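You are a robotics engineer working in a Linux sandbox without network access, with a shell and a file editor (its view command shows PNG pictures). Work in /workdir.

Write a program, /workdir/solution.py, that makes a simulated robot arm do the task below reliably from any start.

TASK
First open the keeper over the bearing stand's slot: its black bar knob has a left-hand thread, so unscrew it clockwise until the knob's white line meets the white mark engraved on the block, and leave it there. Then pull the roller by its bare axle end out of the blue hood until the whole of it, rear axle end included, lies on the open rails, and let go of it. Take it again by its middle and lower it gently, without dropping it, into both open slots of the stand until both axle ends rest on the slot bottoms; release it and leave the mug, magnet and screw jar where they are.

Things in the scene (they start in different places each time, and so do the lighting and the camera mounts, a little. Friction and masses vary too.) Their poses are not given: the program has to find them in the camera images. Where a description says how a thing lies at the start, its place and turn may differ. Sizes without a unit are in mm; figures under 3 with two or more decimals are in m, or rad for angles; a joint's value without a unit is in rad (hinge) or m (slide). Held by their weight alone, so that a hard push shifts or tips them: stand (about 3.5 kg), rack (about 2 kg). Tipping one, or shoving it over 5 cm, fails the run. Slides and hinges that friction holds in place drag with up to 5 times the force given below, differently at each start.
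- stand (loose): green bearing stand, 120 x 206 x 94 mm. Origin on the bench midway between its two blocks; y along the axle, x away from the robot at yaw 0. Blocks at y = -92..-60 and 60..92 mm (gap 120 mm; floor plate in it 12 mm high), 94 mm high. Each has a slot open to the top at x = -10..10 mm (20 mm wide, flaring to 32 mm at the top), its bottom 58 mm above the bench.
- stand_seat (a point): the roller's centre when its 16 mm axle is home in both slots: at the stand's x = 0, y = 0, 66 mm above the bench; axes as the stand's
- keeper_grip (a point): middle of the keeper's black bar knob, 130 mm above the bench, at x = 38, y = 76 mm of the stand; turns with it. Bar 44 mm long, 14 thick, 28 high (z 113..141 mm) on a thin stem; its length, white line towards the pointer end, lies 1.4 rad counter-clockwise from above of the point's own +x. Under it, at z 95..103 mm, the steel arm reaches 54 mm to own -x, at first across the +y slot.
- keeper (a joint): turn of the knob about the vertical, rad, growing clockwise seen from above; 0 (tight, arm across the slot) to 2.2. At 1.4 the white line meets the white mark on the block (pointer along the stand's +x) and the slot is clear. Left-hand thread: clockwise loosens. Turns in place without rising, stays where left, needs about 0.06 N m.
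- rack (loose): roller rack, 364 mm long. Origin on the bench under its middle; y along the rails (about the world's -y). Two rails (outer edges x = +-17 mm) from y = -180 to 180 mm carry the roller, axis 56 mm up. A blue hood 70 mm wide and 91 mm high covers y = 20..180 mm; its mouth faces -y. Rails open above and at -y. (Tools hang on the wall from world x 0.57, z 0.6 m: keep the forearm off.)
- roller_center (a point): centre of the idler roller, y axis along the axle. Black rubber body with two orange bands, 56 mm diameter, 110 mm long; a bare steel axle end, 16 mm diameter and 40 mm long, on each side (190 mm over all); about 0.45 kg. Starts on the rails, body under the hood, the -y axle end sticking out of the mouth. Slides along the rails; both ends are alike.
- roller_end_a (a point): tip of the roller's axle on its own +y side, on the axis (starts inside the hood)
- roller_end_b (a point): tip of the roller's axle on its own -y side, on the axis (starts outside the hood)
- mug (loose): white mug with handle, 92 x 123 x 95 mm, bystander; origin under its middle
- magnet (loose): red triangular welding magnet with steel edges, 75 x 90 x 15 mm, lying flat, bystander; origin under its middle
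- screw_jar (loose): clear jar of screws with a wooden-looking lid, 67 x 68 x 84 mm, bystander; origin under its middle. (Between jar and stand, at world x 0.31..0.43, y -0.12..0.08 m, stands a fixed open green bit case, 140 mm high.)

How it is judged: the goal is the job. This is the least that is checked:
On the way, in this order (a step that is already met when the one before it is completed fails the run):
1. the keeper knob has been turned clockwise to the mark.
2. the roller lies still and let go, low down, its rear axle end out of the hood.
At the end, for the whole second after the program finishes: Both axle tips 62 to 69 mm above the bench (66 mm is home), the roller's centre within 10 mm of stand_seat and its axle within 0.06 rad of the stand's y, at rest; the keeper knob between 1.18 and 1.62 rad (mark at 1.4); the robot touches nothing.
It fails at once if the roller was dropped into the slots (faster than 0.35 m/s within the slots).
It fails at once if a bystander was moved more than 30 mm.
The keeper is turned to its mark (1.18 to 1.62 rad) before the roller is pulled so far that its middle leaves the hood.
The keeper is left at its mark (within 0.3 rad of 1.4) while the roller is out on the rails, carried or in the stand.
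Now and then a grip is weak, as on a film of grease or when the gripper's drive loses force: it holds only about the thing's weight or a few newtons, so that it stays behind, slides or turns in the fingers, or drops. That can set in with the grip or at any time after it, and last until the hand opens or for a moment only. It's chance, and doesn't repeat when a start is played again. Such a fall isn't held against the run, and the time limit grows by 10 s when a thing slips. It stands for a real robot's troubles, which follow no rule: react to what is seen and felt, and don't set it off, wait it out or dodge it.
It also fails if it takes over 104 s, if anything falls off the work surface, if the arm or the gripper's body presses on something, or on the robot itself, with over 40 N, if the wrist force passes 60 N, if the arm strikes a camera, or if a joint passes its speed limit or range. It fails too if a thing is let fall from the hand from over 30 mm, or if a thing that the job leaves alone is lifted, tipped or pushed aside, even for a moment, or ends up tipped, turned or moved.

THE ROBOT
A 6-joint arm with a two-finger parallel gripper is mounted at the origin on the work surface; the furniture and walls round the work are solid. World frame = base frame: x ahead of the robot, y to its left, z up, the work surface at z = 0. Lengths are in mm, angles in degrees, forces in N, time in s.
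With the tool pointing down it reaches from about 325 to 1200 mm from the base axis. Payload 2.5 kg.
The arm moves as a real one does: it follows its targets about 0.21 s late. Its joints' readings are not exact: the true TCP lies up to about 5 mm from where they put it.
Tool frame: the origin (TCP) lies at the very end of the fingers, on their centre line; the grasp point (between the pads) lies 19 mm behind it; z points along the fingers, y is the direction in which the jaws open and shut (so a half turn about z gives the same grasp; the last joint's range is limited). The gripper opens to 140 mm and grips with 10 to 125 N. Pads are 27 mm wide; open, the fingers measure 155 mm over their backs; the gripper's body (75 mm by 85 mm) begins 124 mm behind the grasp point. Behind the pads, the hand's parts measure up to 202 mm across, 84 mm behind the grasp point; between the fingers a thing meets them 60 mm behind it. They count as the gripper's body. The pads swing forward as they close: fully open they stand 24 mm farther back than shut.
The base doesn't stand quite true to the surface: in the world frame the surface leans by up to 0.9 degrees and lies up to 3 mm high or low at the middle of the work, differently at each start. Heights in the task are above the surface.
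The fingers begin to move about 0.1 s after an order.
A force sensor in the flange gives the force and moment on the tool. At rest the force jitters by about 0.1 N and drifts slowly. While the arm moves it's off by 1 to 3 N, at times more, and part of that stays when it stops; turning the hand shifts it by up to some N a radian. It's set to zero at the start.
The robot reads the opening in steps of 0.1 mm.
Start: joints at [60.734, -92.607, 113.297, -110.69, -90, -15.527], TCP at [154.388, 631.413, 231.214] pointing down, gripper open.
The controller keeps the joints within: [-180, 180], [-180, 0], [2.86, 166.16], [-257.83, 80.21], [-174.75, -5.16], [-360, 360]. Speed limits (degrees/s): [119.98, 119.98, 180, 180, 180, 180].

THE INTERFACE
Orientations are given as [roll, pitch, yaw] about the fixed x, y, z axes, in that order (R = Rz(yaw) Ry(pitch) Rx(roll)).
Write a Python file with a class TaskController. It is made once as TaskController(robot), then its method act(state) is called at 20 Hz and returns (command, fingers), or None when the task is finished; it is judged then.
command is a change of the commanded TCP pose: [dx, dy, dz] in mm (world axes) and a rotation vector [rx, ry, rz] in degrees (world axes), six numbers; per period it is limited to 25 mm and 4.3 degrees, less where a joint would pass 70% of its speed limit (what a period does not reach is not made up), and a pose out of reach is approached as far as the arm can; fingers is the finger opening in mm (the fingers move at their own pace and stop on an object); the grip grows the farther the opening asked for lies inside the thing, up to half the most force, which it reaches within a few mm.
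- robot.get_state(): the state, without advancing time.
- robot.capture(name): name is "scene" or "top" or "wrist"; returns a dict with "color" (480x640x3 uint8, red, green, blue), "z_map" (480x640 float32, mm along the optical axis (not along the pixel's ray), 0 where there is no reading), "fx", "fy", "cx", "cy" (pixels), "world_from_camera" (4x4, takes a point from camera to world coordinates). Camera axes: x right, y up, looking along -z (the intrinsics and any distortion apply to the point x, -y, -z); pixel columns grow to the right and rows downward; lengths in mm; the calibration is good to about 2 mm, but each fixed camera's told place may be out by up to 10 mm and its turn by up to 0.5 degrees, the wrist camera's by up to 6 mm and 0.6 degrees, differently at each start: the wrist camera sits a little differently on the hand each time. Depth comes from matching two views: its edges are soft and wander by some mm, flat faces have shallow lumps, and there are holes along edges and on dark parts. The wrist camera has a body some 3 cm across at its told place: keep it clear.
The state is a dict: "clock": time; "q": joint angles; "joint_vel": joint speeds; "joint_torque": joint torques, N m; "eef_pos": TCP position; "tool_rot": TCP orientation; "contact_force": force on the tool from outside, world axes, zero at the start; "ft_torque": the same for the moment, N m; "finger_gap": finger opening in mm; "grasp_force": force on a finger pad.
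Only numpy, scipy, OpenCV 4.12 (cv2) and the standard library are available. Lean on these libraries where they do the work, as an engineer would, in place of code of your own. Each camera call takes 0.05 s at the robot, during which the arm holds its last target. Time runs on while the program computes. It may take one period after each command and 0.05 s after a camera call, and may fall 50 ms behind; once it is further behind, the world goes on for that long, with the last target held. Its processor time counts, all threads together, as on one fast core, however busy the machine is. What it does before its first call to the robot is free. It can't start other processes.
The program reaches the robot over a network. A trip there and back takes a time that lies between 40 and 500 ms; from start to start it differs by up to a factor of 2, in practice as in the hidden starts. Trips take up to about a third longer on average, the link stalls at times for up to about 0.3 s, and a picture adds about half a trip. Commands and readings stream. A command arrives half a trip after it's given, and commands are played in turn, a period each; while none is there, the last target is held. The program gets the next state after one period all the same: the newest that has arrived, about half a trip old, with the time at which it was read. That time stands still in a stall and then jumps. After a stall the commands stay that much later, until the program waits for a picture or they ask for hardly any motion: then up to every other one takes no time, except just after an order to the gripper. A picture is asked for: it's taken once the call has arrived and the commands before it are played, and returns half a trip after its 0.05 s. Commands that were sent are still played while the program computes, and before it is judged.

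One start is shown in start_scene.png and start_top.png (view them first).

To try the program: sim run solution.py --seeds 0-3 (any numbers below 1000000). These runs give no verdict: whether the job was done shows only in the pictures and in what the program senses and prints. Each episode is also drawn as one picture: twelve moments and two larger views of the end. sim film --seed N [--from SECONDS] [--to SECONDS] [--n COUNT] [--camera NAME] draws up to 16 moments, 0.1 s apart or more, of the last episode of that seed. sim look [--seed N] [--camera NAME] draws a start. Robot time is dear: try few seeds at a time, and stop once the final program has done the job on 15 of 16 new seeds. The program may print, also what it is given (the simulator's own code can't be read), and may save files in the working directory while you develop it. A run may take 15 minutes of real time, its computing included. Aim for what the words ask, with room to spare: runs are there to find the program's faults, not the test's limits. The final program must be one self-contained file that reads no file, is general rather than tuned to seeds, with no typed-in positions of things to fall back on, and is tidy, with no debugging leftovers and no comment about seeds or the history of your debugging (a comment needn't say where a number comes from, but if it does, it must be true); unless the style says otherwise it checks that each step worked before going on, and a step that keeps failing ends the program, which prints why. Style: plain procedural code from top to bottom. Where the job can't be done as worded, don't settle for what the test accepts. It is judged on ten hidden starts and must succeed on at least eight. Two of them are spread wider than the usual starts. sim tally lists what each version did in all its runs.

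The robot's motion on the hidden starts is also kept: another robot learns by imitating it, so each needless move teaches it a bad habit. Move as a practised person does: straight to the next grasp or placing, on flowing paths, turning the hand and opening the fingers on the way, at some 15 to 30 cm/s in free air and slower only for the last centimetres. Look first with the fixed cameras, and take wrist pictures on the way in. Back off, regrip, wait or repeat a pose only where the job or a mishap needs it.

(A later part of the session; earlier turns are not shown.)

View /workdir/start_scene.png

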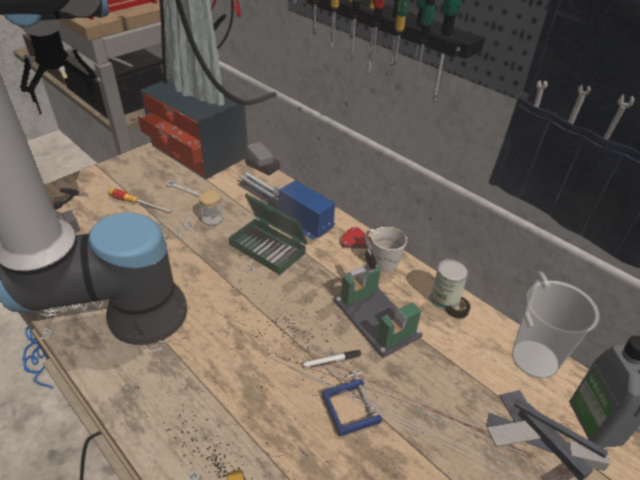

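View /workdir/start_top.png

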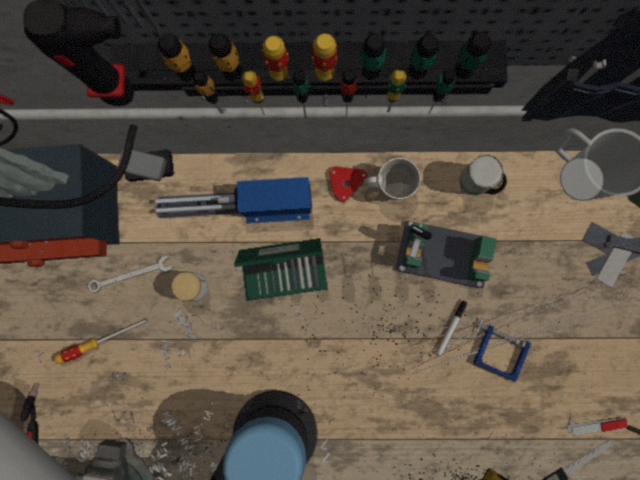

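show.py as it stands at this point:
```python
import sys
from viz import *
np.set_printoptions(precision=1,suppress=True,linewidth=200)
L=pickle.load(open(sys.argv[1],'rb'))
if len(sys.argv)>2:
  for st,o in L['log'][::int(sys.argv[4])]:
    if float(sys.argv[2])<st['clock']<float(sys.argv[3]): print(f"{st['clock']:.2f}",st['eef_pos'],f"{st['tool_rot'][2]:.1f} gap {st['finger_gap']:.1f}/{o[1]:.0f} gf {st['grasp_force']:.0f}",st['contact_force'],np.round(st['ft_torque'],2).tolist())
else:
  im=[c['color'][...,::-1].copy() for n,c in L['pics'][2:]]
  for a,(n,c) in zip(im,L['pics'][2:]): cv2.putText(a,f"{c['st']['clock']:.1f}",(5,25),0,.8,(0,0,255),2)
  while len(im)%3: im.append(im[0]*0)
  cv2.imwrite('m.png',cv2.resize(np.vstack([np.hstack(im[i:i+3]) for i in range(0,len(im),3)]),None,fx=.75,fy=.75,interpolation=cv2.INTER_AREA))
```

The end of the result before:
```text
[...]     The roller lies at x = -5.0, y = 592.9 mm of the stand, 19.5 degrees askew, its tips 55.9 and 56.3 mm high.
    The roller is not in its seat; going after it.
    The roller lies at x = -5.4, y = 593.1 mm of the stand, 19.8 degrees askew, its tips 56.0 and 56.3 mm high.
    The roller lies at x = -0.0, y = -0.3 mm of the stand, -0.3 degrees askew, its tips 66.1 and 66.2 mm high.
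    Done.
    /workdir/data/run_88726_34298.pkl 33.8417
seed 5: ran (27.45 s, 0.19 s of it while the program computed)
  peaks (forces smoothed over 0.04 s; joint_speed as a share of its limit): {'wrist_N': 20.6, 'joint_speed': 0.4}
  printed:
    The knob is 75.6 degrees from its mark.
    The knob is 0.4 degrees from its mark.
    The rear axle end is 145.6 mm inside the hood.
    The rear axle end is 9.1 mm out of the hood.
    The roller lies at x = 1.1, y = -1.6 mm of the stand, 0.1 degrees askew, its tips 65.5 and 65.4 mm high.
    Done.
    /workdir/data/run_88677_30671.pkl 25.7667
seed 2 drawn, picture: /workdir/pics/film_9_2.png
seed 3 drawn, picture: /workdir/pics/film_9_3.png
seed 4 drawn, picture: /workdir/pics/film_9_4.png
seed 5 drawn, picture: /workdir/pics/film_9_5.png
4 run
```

```bash
cd /workdir; python3 show.py data/run_88679_31361.pkl 20.8 25 1; echo; python3 show.py data/run_88726_34298.pkl 12.5 27 2;  python3 show.py data/run_88726_34298.pkl; sim tally
```

View /workdir/m.png

View /workdir/pics/film_9_4.png

```text
20.88 [ 441.7 -259.   169.6] -102.9 gap 53.5/44 gf 63 [-3.2  0.7 -5.2] [-0.05, -0.04, 0.01]
20.93 [ 439.1 -274.8  169.5] -103.3 gap 53.5/44 gf 63 [-1.9  0.6 -4.7] [-0.1, -0.06, -0.01]
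20.96 [ 438.1 -281.4  169.3] -103.4 gap 53.5/44 gf 63 [-1.1 -0.6 -4.8] [-0.14, -0.04, -0.01]
21.02 [ 435.3 -297.9  168.2] -103.9 gap 53.5/44 gf 63 [-2.3  2.5 -3.2] [-0.24, -0.02, -0.01]
21.08 [ 433.2 -310.3  166.1] -104.2 gap 53.5/44 gf 63 [-2.1  0.6 -4. ] [-0.33, -0.0, -0.02]
21.11 [ 432.5 -314.9  164.7] -104.3 gap 53.5/44 gf 63 [-3.5  0.5 -3.5] [-0.33, -0.0, -0.0]
21.16 [ 431.1 -322.5  161. ] -104.5 gap 53.5/44 gf 63 [-3.7 -0.2 -5.5] [-0.34, -0.0, 0.0]
21.23 [ 429.8 -329.5  154.4] -104.7 gap 53.5/44 gf 63 [-5.   1.5 -4.2] [-0.29, -0.02, -0.01]
21.27 [ 429.2 -332.4  149.4] -104.7 gap 53.5/44 gf 63 [-3.6  1.4 -5.2] [-0.22, -0.01, 0.0]
21.71 [ 427.7 -338.1  113.1] -104.9 gap 53.5/44 gf 63 [-2.7  1.3 -5.1] [-0.01, -0.05, 0.0]
21.76 [ 427.7 -338.2  112.5] -104.9 gap 53.5/44 gf 63 [-2.6  1.3 -5.4] [-0.0, -0.06, 0.01]
21.81 [ 427.7 -338.2  112.1] -104.9 gap 53.5/44 gf 63 [-2.8  1.3 -5.6] [-0.0, -0.05, -0.01]
21.86 [ 427.7 -338.3  111.9] -104.9 gap 53.5/44 gf 63 [-2.5  1.1 -5. ] [-0.01, -0.04, -0.0]
21.91 [ 427.7 -338.3  111.7] -104.9 gap 53.5/44 gf 63 [-2.6  1.  -5.4] [0.02, -0.07, -0.02]
21.96 [ 427.8 -338.3  111.6] -104.9 gap 53.5/44 gf 63 [-2.6  0.9 -5.1] [0.01, -0.05, 0.0]
22.00 [ 427.8 -338.3  111.4] -104.9 gap 53.5/44 gf 63 [-2.4  0.9 -5. ] [0.03, -0.04, 0.0]
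22.06 [ 427.8 -338.4  111. ] -104.9 gap 53.5/44 gf 63 [-2.1  0.9 -5.2] [0.02, -0.06, 0.0]
22.11 [ 427.8 -338.5  110.3] -104.9 gap 53.5/44 gf 63 [-2.6  1.2 -4.6] [0.03, -0.05, 0.0]
22.16 [ 427.8 -338.7  109.1] -104.9 gap 53.5/44 gf 63 [-3.3  1.1 -4.3] [0.01, -0.04, -0.01]
22.19 [ 427.8 -338.8  108.1] -104.9 gap 53.5/44 gf 63 [-2.9  1.7 -4.4] [-0.0, -0.06, -0.01]
22.25 [ 427.9 -339.1  105.7] -104.9 gap 53.5/44 gf 63 [-3.   0.5 -4.8] [-0.03, -0.05, -0.03]
22.30 [ 427.9 -339.3  103.2] -104.9 gap 53.5/44 gf 63 [-2.6  1.2 -4.9] [-0.04, -0.04, -0.01]
22.35 [ 427.9 -339.5  100.3] -104.9 gap 53.5/44 gf 63 [-2.5  1.4 -5.1] [-0.06, -0.05, -0.01]
22.40 [ 427.9 -339.6   97.2] -104.9 gap 53.5/44 gf 63 [-2.7  0.5 -4.2] [-0.07, -0.03, -0.03]
22.45 [ 427.9 -339.7   94. ] -104.9 gap 53.5/44 gf 63 [-3.4  0.9 -5.1] [-0.06, -0.04, 0.0]
22.49 [ 427.9 -339.7   91.1] -104.9 gap 53.5/44 gf 63 [-3.   1.4 -5.3] [-0.05, -0.03, -0.0]
22.56 [ 427.9 -339.8   86.6] -104.9 gap 53.5/44 gf 63 [-2.3  0.8 -5.4] [-0.06, -0.05, 0.01]
22.59 [ 427.9 -339.8   84.3] -104.9 gap 53.5/44 gf 63 [-2.5  0.2 -5.3] [-0.06, -0.04, 0.01]
22.65 [ 427.9 -339.8   80.3] -104.9 gap 53.5/44 gf 63 [-3.1  1.  -4.7] [-0.06, -0.03, -0.01]
22.68 [ 427.9 -339.8   78. ] -104.9 gap 53.5/44 gf 63 [-2.6  1.7 -4.9] [-0.08, -0.05, -0.02]
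22.74 [ 427.9 -339.8   73.9] -104.9 gap 53.5/44 gf 63 [-3.   0.6 -4.8] [-0.06, -0.06, -0.01]
22.80 [ 427.9 -339.8   69.9] -104.9 gap 53.5/44 gf 63 [-3.4  0.8 -5. ] [-0.05, -0.04, -0.01]
22.84 [ 427.9 -339.8   67. ] -104.9 gap 53.5/44 gf 63 [-2.9  1.5 -5.6] [-0.06, -0.03, -0.03]
22.89 [ 427.8 -339.8   63.6] -104.9 gap 53.5/44 gf 63 [-3.6  0.6 -4.9] [-0.06, -0.04, -0.01]
22.95 [ 427.8 -339.8   60. ] -104.9 gap 53.5/44 gf 63 [-2.8  1.5 -6.2] [-0.06, -0.04, -0.0]
23.01 [ 427.8 -339.8   56.6] -104.9 gap 53.5/44 gf 63 [-3.5  1.3 -5.6] [-0.08, -0.04, -0.01]
23.06 [ 427.8 -339.8   54. ] -104.9 gap 53.5/44 gf 63 [-3.   1.  -5.5] [-0.05, -0.04, -0.0]
23.10 [ 427.8 -339.8   52. ] -104.9 gap 53.5/44 gf 63 [-3.   1.2 -5.3] [-0.06, -0.05, 0.01]
23.15 [ 427.8 -339.7   50. ] -104.9 gap 53.5/44 gf 63 [-3.   0.8 -4.6] [-0.05, -0.04, -0.01]
23.21 [ 427.8 -339.7   47.9] -104.9 gap 53.5/44 gf 63 [-2.3  1.5 -5.5] [-0.07, -0.03, 0.02]
23.25 [ 427.8 -339.7   46.7] -104.9 gap 53.5/44 gf 63 [-2.5  1.4 -5.4] [-0.06, -0.03, 0.0]
23.30 [ 427.8 -339.7   45.4] -104.9 gap 53.5/44 gf 63 [-2.9  1.5 -5.2] [-0.06, -0.04, -0.01]
23.36 [ 427.8 -339.7   44.2] -104.9 gap 53.5/44 gf 63 [-2.6  1.9 -5.3] [-0.08, -0.05, -0.01]
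23.41 [ 427.8 -339.7   43.5] -104.9 gap 53.5/44 gf 63 [-2.6  1.6 -5.5] [-0.07, -0.04, -0.01]
23.45 [ 427.8 -339.7   43. ] -104.9 gap 53.5/44 gf 63 [-2.9  1.2 -5. ] [-0.05, -0.03, 0.0]
23.49 [ 427.8 -339.7   42.7] -104.9 gap 53.5/44 gf 63 [-2.9  0.9 -4.9] [-0.05, -0.02, -0.01]
23.56 [ 427.8 -339.7   42.4] -104.9 gap 53.5/44 gf 63 [-2.7  0.9 -5. ] [-0.06, -0.03, 0.01]
23.61 [ 427.8 -339.8   42.3] -104.9 gap 53.5/44 gf 63 [-2.8  1.4 -5.1] [-0.05, -0.03, 0.0]
23.65 [ 427.8 -339.8   42.2] -104.9 gap 53.5/44 gf 63 [-2.6  1.5 -4.9] [-0.08, -0.03, 0.03]
23.69 [ 427.8 -339.8   42.1] -104.9 gap 53.5/44 gf 63 [-3.1  1.2 -4.9] [-0.07, -0.04, -0.0]
23.73 [ 427.8 -339.8   42.1] -104.9 gap 53.5/44 gf 63 [-2.6  1.4 -4.9] [-0.05, -0.02, -0.01]
23.80 [ 427.8 -339.8   42. ] -104.9 gap 53.5/44 gf 63 [-2.7  1.2 -4.7] [-0.06, -0.06, 0.0]
23.85 [ 427.8 -339.8   41.9] -104.9 gap 53.5/44 gf 63 [-2.9  0.8 -4.9] [-0.05, -0.02, 0.0]
23.91 [ 427.8 -339.8   41.8] -104.9 gap 53.5/44 gf 63 [-3.   1.2 -4.7] [-0.05, -0.02, 0.0]
23.96 [ 427.8 -339.8   41.7] -104.9 gap 53.5/44 gf 63 [-2.7  1.2 -4.9] [-0.06, -0.03, -0.0]
24.00 [ 427.8 -339.8   41.6] -104.9 gap 53.5/44 gf 63 [-2.9  1.2 -4.8] [-0.05, -0.04, -0.02]
24.05 [ 427.8 -339.8   41.5] -104.9 gap 53.5/44 gf 63 [-2.8  1.2 -4.8] [-0.07, -0.02, -0.0]
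24.11 [ 427.8 -339.8   41.4] -104.9 gap 53.5/44 gf 63 [-3.2  2.6 -1.8] [0.25, 0.18, -0.03]
24.13 [ 427.8 -339.8   41.3] -104.9 gap 53.5/44 gf 63 [-3.8  3.  -0.3] [0.48, 0.3, -0.03]
24.21 [ 427.9 -339.9   41.3] -104.9 gap 53.5/44 gf 63 [-4.6  4.2  3.1] [0.91, 0.58, -0.07]
24.24 [ 427.9 -339.9   41.3] -104.9 gap 53.5/78 gf 64 [-4.8  4.9  4.7] [1.12, 0.73, -0.1]
24.28 [ 428.  -340.    41.2] -104.9 gap 53.5/78 gf 64 [-5.4  5.3  6.6] [1.39, 0.89, -0.1]
24.32 [ 428.  -340.    41.2] -104.9 gap 53.5/78 gf 64 [-6.   6.3  8.9] [1.63, 1.04, -0.11]
24.41 [ 428.1 -340.1   41.1] -104.9 gap 53.5/78 gf 64 [-6.8  7.4 13.1] [2.16, 1.38, -0.14]
24.46 [ 428.1 -340.1   41.1] -104.9 gap 53.5/78 gf 64 [-6.6  8.1 14. ] [2.27, 1.42, -0.16]
24.51 [ 428.1 -340.1   41.2] -104.9 gap 53.5/78 gf 64 [-6.   6.6 10.6] [1.86, 1.15, -0.17]
24.56 [ 428.  -340.1   41.1] -104.9 gap 61.4/78 gf 0 [-2.4  1.3  1.1] [-0.03, -0.02, 0.0]
24.61 [ 428.1 -340.2   41.1] -104.9 gap 73.8/78 gf 0 [-2.7  1.1  0.7] [-0.04, -0.01, 0.0]
24.65 [ 428.1 -340.2   41.2] -104.9 gap 77.8/78 gf 0 [-2.6  0.9  0.7] [-0.06, -0.04, -0.01]
24.70 [ 428.1 -340.2   41.2] -104.9 gap 78.0/78 gf 0 [-2.4  1.2  0.6] [-0.05, -0.02, 0.0]
24.73 [ 428.1 -340.2   41.2] -104.9 gap 78.0/78 gf 0 [-2.7  1.2  0.8] [-0.05, -0.04, -0.01]
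24.81 [ 428.1 -340.2   41.3] -104.9 gap 78.0/78 gf 0 [-2.7  1.2  0.7] [-0.04, -0.02, -0.01]
24.85 [ 428.1 -340.2   41.3] -104.9 gap 78.0/78 gf 0 [-2.9  1.1  0.6] [-0.04, -0.03, 0.0]
24.91 [ 428.  -340.1   41.5] -104.9 gap 78.0/78 gf 0 [-2.8  1.5  0.4] [-0.04, -0.02, 0.01]
24.96 [ 428.  -340.1   42.2] -104.9 gap 78.0/78 gf 0 [-2.4  1.5 -0.4] [-0.03, -0.02, -0.01]

12.51 [544.3  79.4  50.4] -85.0 gap 38.0/4 gf 0 [5.1 3.9 0.1] [0.15, -0.17, -0.08]
12.61 [544.3  79.4  47.4] -85.0 gap 38.0/4 gf 0 [4.8 5.  0. ] [0.13, -0.14, -0.09]
12.72 [544.3  79.4  45.7] -85.0 gap 33.9/4 gf 0 [4.3 4.7 0.5] [0.15, -0.16, -0.08]
12.82 [544.5  79.5  45.1] -85.0 gap 12.4/4 gf 63 [ 1.5  6.5 10.8] [0.58, 1.17, -0.22]
12.91 [544.6  79.5  45.1] -85.0 gap 12.4/4 gf 62 [-1.7  6.3 13.7] [0.73, 2.11, -0.23]
13.02 [544.6  79.4  45. ] -85.0 gap 12.4/4 gf 62 [1.1 5.4 8.5] [0.33, 1.04, -0.17]
13.12 [544.5  79.6  44.7] -85.0 gap 15.1/4 gf 14 [4.1 3.2 1.3] [-0.22, 0.07, -0.05]
13.22 [544.3  81.1  44.6] -85.0 gap 15.2/4 gf 12 [4.4 3.1 0.1] [-0.33, -0.0, -0.04]
13.32 [543.8  86.1  44.6] -85.0 gap 15.2/4 gf 12 [3.7 3.  1.2] [-0.36, -0.01, -0.04]
13.42 [543.1  95.7  44.7] -85.0 gap 15.2/4 gf 11 [4.1 3.6 0.2] [-0.31, 0.06, -0.05]
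13.50 [542.2 106.3  44.7] -85.0 gap 15.2/4 gf 9 [ 3.2  2.9 -0.3] [-0.23, 0.05, -0.07]
13.59 [541.1 119.7  44.8] -85.0 gap 13.3/4 gf 2 [ 6.4  4.2 -1.9] [0.1, -1.21, -0.03]
13.72 [539.5 139.   44.9] -85.0 gap 4.0/4 gf 0 [ 4.2  4.  -0.2] [0.13, -0.15, -0.07]
13.82 [538.2 154.7  45. ] -85.0 gap 4.0/4 gf 0 [ 5.4  3.2 -0.6] [0.12, -0.16, -0.07]
13.90 [537.1 167.2  45.1] -85.0 gap 4.0/4 gf 0 [ 5.   5.9 -0.4] [0.3, -0.13, -0.09]
14.02 [536.  177.4  45.1] -85.0 gap 4.0/4 gf 0 [4.2 5.  1.2] [0.26, -0.15, -0.06]
14.12 [535.6 180.9  45.1] -85.0 gap 4.0/4 gf 0 [ 5.1  4.7 -0.2] [0.17, -0.15, -0.06]
14.22 [535.5 182.2  45.1] -85.0 gap 4.0/38 gf 0 [ 4.6  4.3 -0.1] [0.15, -0.16, -0.07]
14.31 [535.4 182.7  45.1] -85.0 gap 4.0/38 gf 0 [ 4.7  4.6 -0.2] [0.12, -0.16, -0.08]
14.42 [535.4 182.9  45.1] -85.0 gap 8.1/38 gf 0 [ 5.   4.4 -0.1] [0.12, -0.18, -0.08]
14.52 [535.4 183.   45.1] -85.0 gap 32.6/38 gf 0 [4.7 4.2 0.2] [0.13, -0.16, -0.08]
14.62 [535.4 183.   45.1] -85.0 gap 38.0/38 gf 0 [4.8 4.2 0.1] [0.13, -0.17, -0.08]
14.72 [535.4 183.   45.2] -85.0 gap 38.0/38 gf 0 [ 5.   4.3 -0.3] [0.14, -0.15, -0.07]
14.80 [535.3 183.   45.6] -85.0 gap 38.0/38 gf 0 [ 5.   3.8 -0.1] [0.12, -0.18, -0.06]
14.90 [535.2 183.   48. ] -85.0 gap 38.0/38 gf 0 [ 5.2  4.5 -1.7] [0.14, -0.16, -0.08]
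15.01 [535.2 183.   55.2] -85.0 gap 38.0/38 gf 0 [ 4.8  3.9 -1.1] [0.11, -0.14, -0.08]
15.12 [535.4 183.   67.5] -85.0 gap 38.0/50 gf 0 [ 4.8  5.3 -1.2] [0.13, -0.18, -0.07]
15.21 [535.6 182.7  80.1] -85.0 gap 38.0/50 gf 0 [ 5.7  4.6 -0.7] [0.16, -0.16, -0.07]
15.31 [535.9 180.8  93.6] -85.0 gap 40.4/50 gf 0 [ 5.8  5.1 -0.3] [0.23, -0.15, -0.07]
15.42 [536.6 174.7 104.5] -85.0 gap 50.0/50 gf 0 [5.1 5.1 1.5] [0.25, -0.16, -0.06]
15.50 [537.3 166.4 109.4] -85.0 gap 50.0/50 gf 0 [4.4 5.7 0.4] [0.2, -0.14, -0.09]
15.60 [538.3 153.5 112.2] -85.0 gap 50.0/50 gf 0 [4.9 5.9 0.8] [0.18, -0.15, -0.09]
15.72 [539.7 137.4 113.4] -85.0 gap 50.0/50 gf 0 [4.6 3.5 0.3] [0.1, -0.15, -0.09]
15.98 [541.3 116.4 113.8] -85.0 gap 50.0/38 gf 0 [ 4.4  4.1 -0.5] [0.07, -0.16, -0.07]
16.14 [541.4 114.  113.8] -85.0 gap 50.0/38 gf 0 [ 4.3  4.7 -0.2] [0.14, -0.16, -0.08]
16.24 [541.5 113.5 113.8] -85.0 gap 47.6/38 gf 0 [4. 5. 0.] [0.13, -0.14, -0.07]
16.34 [541.5 112.9 113.6] -85.0 gap 38.0/38 gf 0 [ 4.1  4.9 -0.2] [0.19, -0.14, -0.07]
16.44 [541.8 110.4 112.5] -85.0 gap 38.0/38 gf 0 [4.5 5.4 0.7] [0.22, -0.15, -0.07]
16.54 [542.4 104.9 109.2] -85.0 gap 38.0/38 gf 0 [4.8 3.9 0.9] [0.19, -0.14, -0.07]
16.64 [543.1  98.1 102.5] -85.0 gap 38.0/38 gf 0 [6.  2.7 0.6] [0.1, -0.15, -0.08]
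16.74 [543.6  92.8  92.5] -85.0 gap 38.0/38 gf 0 [ 5.2  3.9 -0. ] [0.08, -0.15, -0.08]
16.83 [543.8  90.2  81.9] -85.0 gap 38.0/38 gf 0 [3.7 4.5 1.2] [0.1, -0.14, -0.08]
16.93 [543.8  88.9  71.2] -85.0 gap 38.0/38 gf 0 [5.5 4.7 1.2] [0.09, -0.14, -0.08]
17.02 [543.7  88.4  62.8] -85.0 gap 38.0/38 gf 0 [6.  4.6 0.5] [0.14, -0.16, -0.08]
17.13 [543.7  88.2  54.9] -85.0 gap 38.0/4 gf 0 [4.3 3.8 0.2] [0.13, -0.12, -0.08]
17.23 [543.7  88.1  49.9] -85.0 gap 38.0/4 gf 0 [5.  3.8 0. ] [0.13, -0.17, -0.08]
17.33 [543.6  88.1  46.5] -85.0 gap 38.0/4 gf 0 [4.8 5.  0.2] [0.14, -0.16, -0.08]
17.43 [543.6  88.1  45. ] -85.0 gap 26.0/4 gf 0 [4.7 4.4 0.1] [0.14, -0.16, -0.09]
17.54 [543.8  88.1  44.7] -85.0 gap 12.4/4 gf 62 [-1.7  6.6 13.7] [0.69, 2.18, -0.28]
17.64 [543.9  88.2  44.6] -85.0 gap 12.4/4 gf 63 [-3.   6.9 15.6] [0.8, 2.59, -0.29]
17.74 [543.9  88.2  44.6] -85.0 gap 12.4/4 gf 62 [-2.1  6.4 15.3] [0.61, 2.46, -0.28]
17.83 [543.9  88.4  44.6] -85.0 gap 12.4/4 gf 62 [-1.   0.7 12.6] [-1.3, 1.92, -0.3]
17.94 [543.7  91.   44.6] -85.0 gap 12.4/4 gf 62 [-0.5 -0.  11. ] [-1.5, 1.7, -0.27]
18.04 [543.2  97.9  44.6] -85.1 gap 12.4/4 gf 62 [-1.  -1.1 12.1] [-1.5, 1.78, -0.27]
18.14 [542.2 109.1  44.6] -85.1 gap 12.4/4 gf 62 [-1.1  0.  11.2] [-1.41, 1.82, -0.29]
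18.23 [541.2 121.9  44.7] -85.1 gap 12.4/4 gf 62 [ 0.4 -0.2  9.6] [-1.3, 1.77, -0.3]
18.34 [539.7 138.3  44.7] -85.0 gap 12.4/4 gf 62 [-0.  -0.4  8.2] [-1.21, 1.66, -0.27]
18.43 [538.5 152.6  44.8] -85.0 gap 12.4/4 gf 62 [-1.3  1.2  9.4] [-1.1, 1.6, -0.27]
18.54 [537.  169.8  44.8] -85.0 gap 12.4/4 gf 62 [-0.4  1.4  8.3] [-1.0, 1.48, -0.27]
18.63 [535.7 184.4  44.9] -85.0 gap 12.4/4 gf 62 [0.1 2.  7.9] [-0.88, 1.38, -0.24]
18.74 [534.1 201.3  44.9] -85.0 gap 12.4/4 gf 62 [0.8 1.9 5.9] [-0.72, 1.25, -0.23]
18.83 [532.9 214.3  45. ] -85.0 gap 12.4/4 gf 62 [1.5 2.2 4.7] [-0.54, 1.14, -0.22]
18.94 [531.8 225.8  45. ] -85.0 gap 12.4/4 gf 61 [1.4 2.1 4.7] [-0.41, 1.03, -0.22]
19.04 [531.1 231.8  45. ] -85.0 gap 12.4/4 gf 61 [1.3 2.6 4.1] [-0.42, 0.97, -0.21]
19.13 [530.9 234.4  45. ] -85.0 gap 12.4/4 gf 61 [1.4 2.7 2.8] [-0.45, 0.93, -0.21]
19.24 [530.7 235.7  44.9] -85.0 gap 12.4/38 gf 61 [1.6 2.5 3.3] [-0.48, 0.9, -0.19]
19.34 [530.7 236.1  44.9] -85.0 gap 12.4/38 gf 61 [1.7 2.2 3.5] [-0.48, 0.9, -0.2]
19.43 [530.7 236.2  44.9] -85.0 gap 16.5/38 gf 0 [ 4.3  4.2 -0.5] [0.14, -0.12, -0.07]
19.54 [530.8 236.4  45. ] -85.0 gap 37.8/38 gf 0 [4.7 4.3 0. ] [0.13, -0.16, -0.07]
19.63 [530.8 236.4  45. ] -85.0 gap 38.0/38 gf 0 [4.9 3.9 0.2] [0.13, -0.16, -0.07]
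19.74 [530.8 236.4  45. ] -85.0 gap 38.0/38 gf 0 [ 4.7  4.2 -0.1] [0.13, -0.14, -0.08]
19.83 [530.7 236.4  45.7] -85.0 gap 38.0/38 gf 0 [4.6 4.1 0. ] [0.14, -0.17, -0.07]
19.93 [530.6 236.4  48.6] -85.0 gap 38.0/38 gf 0 [ 5.   4.8 -1. ] [0.16, -0.15, -0.07]
20.02 [530.6 236.4  55. ] -85.0 gap 38.0/78 gf 0 [ 5.3  4.  -1.6] [0.13, -0.16, -0.08]
20.14 [530.9 235.6  69. ] -85.0 gap 38.0/78 gf 0 [5.2 6.1 0.1] [0.21, -0.14, -0.09]
20.24 [531.4 232.3  80.9] -85.0 gap 45.9/78 gf 0 [4.8 5.9 0.5] [0.24, -0.13, -0.08]
20.34 [532.2 224.7  90.5] -85.0 gap 70.8/78 gf 0 [3.7 4.9 1.4] [0.26, -0.12, -0.06]
20.43 [533.  215.4  96.3] -85.0 gap 77.9/78 gf 0 [ 5.8  4.1 -0.2] [0.21, -0.16, -0.08]
20.53 [534.2 201.1 102. ] -85.0 gap 78.0/78 gf 0 [4.5 3.7 0.3] [0.15, -0.17, -0.08]
20.64 [535.5 186.3 106.4] -85.0 gap 78.0/78 gf 0 [4.2 4.8 0.7] [0.08, -0.15, -0.08]
20.73 [536.4 175.4 109.5] -85.0 gap 78.0/78 gf 0 [4.1 3.8 0.4] [0.06, -0.15, -0.08]
21.07 [537.5 160.6 113.4] -85.0 gap 78.0/78 gf 0 [ 4.2  4.8 -0. ] [0.14, -0.12, -0.07]
21.17 [537.5 160.  113.5] -85.0 gap 78.0/78 gf 0 [3.7 5.  0.4] [0.14, -0.14, -0.08]
21.27 [537.5 159.9 113.1] -85.0 gap 78.0/78 gf 0 [4.  5.3 0.7] [0.16, -0.14, -0.07]
21.37 [537.5 159.8 110.8] -85.0 gap 78.0/78 gf 0 [4.6 5.3 1.1] [0.13, -0.15, -0.07]
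21.47 [537.5 159.7 104.8] -84.9 gap 78.0/78 gf 0 [5.1 4.4 1.7] [0.12, -0.16, -0.07]
21.57 [537.2 159.7  94.2] -84.9 gap 78.0/78 gf 0 [3.4 4.7 1.4] [0.13, -0.15, -0.08]
21.67 [537.1 159.8  81.1] -84.8 gap 78.0/78 gf 0 [4.8 5.  0.5] [0.13, -0.14, -0.07]
21.77 [536.9 159.8  68.2] -84.8 gap 78.0/78 gf 0 [ 4.8  4.7 -0.1] [0.14, -0.15, -0.07]
21.84 [536.8 159.8  59.9] -84.8 gap 78.0/78 gf 0 [ 3.6  5.2 -0.2] [0.12, -0.14, -0.08]
21.95 [536.6 159.9  50. ] -84.8 gap 78.0/78 gf 0 [3.8 4.5 1.2] [0.12, -0.14, -0.08]
22.06 [536.6 159.9  42.5] -84.8 gap 78.0/78 gf 0 [5.  5.3 0.4] [0.14, -0.15, -0.08]
22.17 [536.5 160.   37.1] -84.8 gap 78.0/44 gf 0 [ 5.2  5.  -0.1] [0.13, -0.15, -0.07]
22.26 [536.5 160.   34.6] -84.8 gap 78.0/44 gf 0 [5.4 5.1 0. ] [0.14, -0.13, -0.07]
22.37 [536.5 160.   33.2] -84.8 gap 70.1/44 gf 0 [ 5.9  5.  -0. ] [0.13, -0.16, -0.1]
22.46 [537.1 160.   33.2] -84.8 gap 53.7/44 gf 63 [ 1.3  5.4 12.2] [0.29, 0.79, -0.13]
22.55 [537.1 160.   33.2] -84.8 gap 53.7/44 gf 63 [-1.   4.6 16. ] [0.16, 1.71, -0.14]
22.64 [537.1 160.   33.1] -84.8 gap 53.7/44 gf 63 [2.6 4.5 7.5] [0.05, 0.44, -0.09]
22.77 [536.9 160.   33. ] -84.8 gap 55.3/44 gf 14 [ 6.4  5.  -0.5] [0.17, -0.81, -0.08]
22.87 [536.6 160.   34.7] -84.8 gap 55.5/44 gf 12 [ 5.9  4.4 -1.7] [0.17, -0.63, -0.08]
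22.96 [536.5 160.   39.8] -84.8 gap 55.5/44 gf 11 [ 6.8  4.3 -2.4] [0.17, -0.62, -0.1]
23.06 [536.6 160.   49.6] -84.8 gap 55.5/44 gf 9 [ 5.7  4.5 -1.7] [0.17, -0.62, -0.07]
23.17 [536.9 160.   64.2] -84.8 gap 53.5/44 gf 11 [4.6 5.1 3. ] [0.09, -0.0, -0.07]
23.26 [537.  159.6  78.1] -84.8 gap 44.3/78 gf 0 [ 4.8  5.1 -0.1] [0.16, -0.17, -0.08]
23.37 [535.7 156.9  94.8] -84.8 gap 44.0/78 gf 0 [ 5.2  5.5 -1.1] [0.23, -0.21, -0.08]
23.45 [534.  152.3 106.8] -84.8 gap 48.1/78 gf 0 [4.8 4.3 1. ] [0.08, -0.15, -0.1]
23.56 [532.4 148.3 115.4] -84.8 gap 74.6/78 gf 0 [4.8 4.7 0. ] [0.07, -0.15, -0.09]
23.67 [531.4 146.7 118.7] -84.8 gap 78.0/78 gf 0 [ 4.   4.1 -0.3] [0.08, -0.14, -0.07]
23.77 [531.1 146.1 119.8] -84.8 gap 78.0/78 gf 0 [ 4.7  4.4 -0.1] [0.12, -0.15, -0.06]
23.84 [530.9 146.  120.2] -84.8 gap 78.0/78 gf 0 [ 4.7  4.6 -0.2] [0.12, -0.14, -0.07]
23.97 [530.8 145.9 121.3] -84.8 gap 78.0/78 gf 0 [ 4.6  4.6 -0.5] [0.13, -0.15, -0.08]
24.28 [530.8 145.8 123.8] -84.8 gap 78.0/78 gf 0 [ 4.5  4.4 -0.2] [0.12, -0.14, -0.07]
24.38 [530.8 145.8 123.9] -84.8 gap 78.0/78 gf 0 [ 4.5  4.3 -0.2] [0.12, -0.14, -0.08]
24.48 [530.7 145.8 124.4] -84.8 gap 78.0/78 gf 0 [ 4.9  4.5 -1. ] [0.12, -0.16, -0.08]
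24.58 [530.7 145.8 126.7] -84.8 gap 78.0/78 gf 0 [ 4.3  5.3 -1.3] [0.13, -0.16, -0.08]
24.68 [530.8 146.1 132.5] -84.8 gap 78.0/78 gf 0 [ 5.   5.2 -1.7] [0.11, -0.13, -0.08]
24.78 [531.6 147.7 141.4] -84.8 gap 78.0/78 gf 0 [ 5.1  3.9 -0.1] [0.09, -0.15, -0.08]
24.88 [533.2 150.8 149.5] -84.8 gap 78.0/78 gf 0 [4.1 3.8 0.4] [0.1, -0.15, -0.08]
25.18 [536.5 159.1 159.4] -84.8 gap 78.0/78 gf 0 [ 4.9  4.6 -0.4] [0.15, -0.16, -0.09]
25.28 [536.7 159.7 159.8] -84.9 gap 78.0/78 gf 0 [ 4.7  4.6 -0.4] [0.14, -0.16, -0.07]
25.38 [536.8 159.9 159.6] -84.9 gap 78.0/78 gf 0 [4.4 4.  0.2] [0.11, -0.15, -0.07]
25.48 [537.  160.  157.5] -84.8 gap 78.0/78 gf 0 [4.3 4.2 0.1] [0.13, -0.15, -0.05]
25.57 [537.1 160.  152.4] -84.8 gap 78.0/78 gf 0 [5.1 3.7 0.7] [0.15, -0.14, -0.08]
25.68 [537.  160.1 141.5] -84.8 gap 78.0/78 gf 0 [4.8 4.6 0.5] [0.14, -0.13, -0.08]
25.77 [537.1 160.1 129.4] -84.7 gap 78.0/78 gf 0 [4.1 3.7 1.3] [0.14, -0.14, -0.07]
25.88 [537.  160.2 113.1] -84.7 gap 78.0/78 gf 0 [4.9 3.6 0.4] [0.12, -0.14, -0.09]
25.96 [537.  160.2 101.5] -84.6 gap 78.0/78 gf 0 [5.9 3.1 0.8] [0.13, -0.13, -0.06]
26.08 [536.9 160.3  82.3] -84.6 gap 78.0/78 gf 0 [4.6 4.  0.2] [0.13, -0.16, -0.06]
26.18 [536.7 160.3  69.7] -84.6 gap 78.0/78 gf 0 [5.  4.4 0. ] [0.14, -0.16, -0.08]
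26.27 [536.6 160.4  59.4] -84.6 gap 78.0/78 gf 0 [ 4.6  4.7 -0.7] [0.13, -0.13, -0.06]
26.38 [536.6 160.4  50.3] -84.6 gap 78.0/78 gf 0 [ 3.3  4.5 -0.3] [0.14, -0.14, -0.06]
26.48 [536.5 160.4  43.4] -84.6 gap 78.0/44 gf 0 [3.4 4.6 0.3] [0.14, -0.13, -0.06]
26.58 [536.5 160.5  38. ] -84.6 gap 78.0/44 gf 0 [5.2 4.4 0.1] [0.13, -0.16, -0.08]
26.68 [536.4 160.5  34.8] -84.6 gap 78.0/44 gf 0 [5.  4.8 0.3] [0.15, -0.13, -0.07]
26.76 [536.4 160.5  33.5] -84.6 gap 72.1/44 gf 0 [ 4.7  4.5 -0.3] [0.13, -0.13, -0.1]
26.87 [537.1 160.5  33.2] -84.6 gap 53.7/44 gf 62 [-1.2  5.2 14.1] [0.27, 1.87, -0.16]
26.98 [537.1 160.5  33.2] -84.6 gap 53.7/44 gf 63 [-4.1  4.6 21.5] [0.07, 2.74, -0.23]
version 1, probe0.py: 2 runs, on seeds 0-1; peak wrist force 0 N, highest fall 0 mm, largest shift of a thing to be left alone 0 mm
version 2, probe1.py: 2 runs, on seeds 0-1; peak wrist force 1 N, highest fall 0 mm, largest shift of a thing to be left alone 0 mm
version 3, dev.py: 1 runs, on seeds 2; peak wrist force 17 N, highest fall 0 mm, largest shift of a thing to be left alone 0 mm
version 4, dev.py: 4 runs, on seeds 2-5; peak wrist force 24 N, highest fall 0 mm, largest shift of a thing to be left alone 0 mm
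The program as it stands hasn't run.
```

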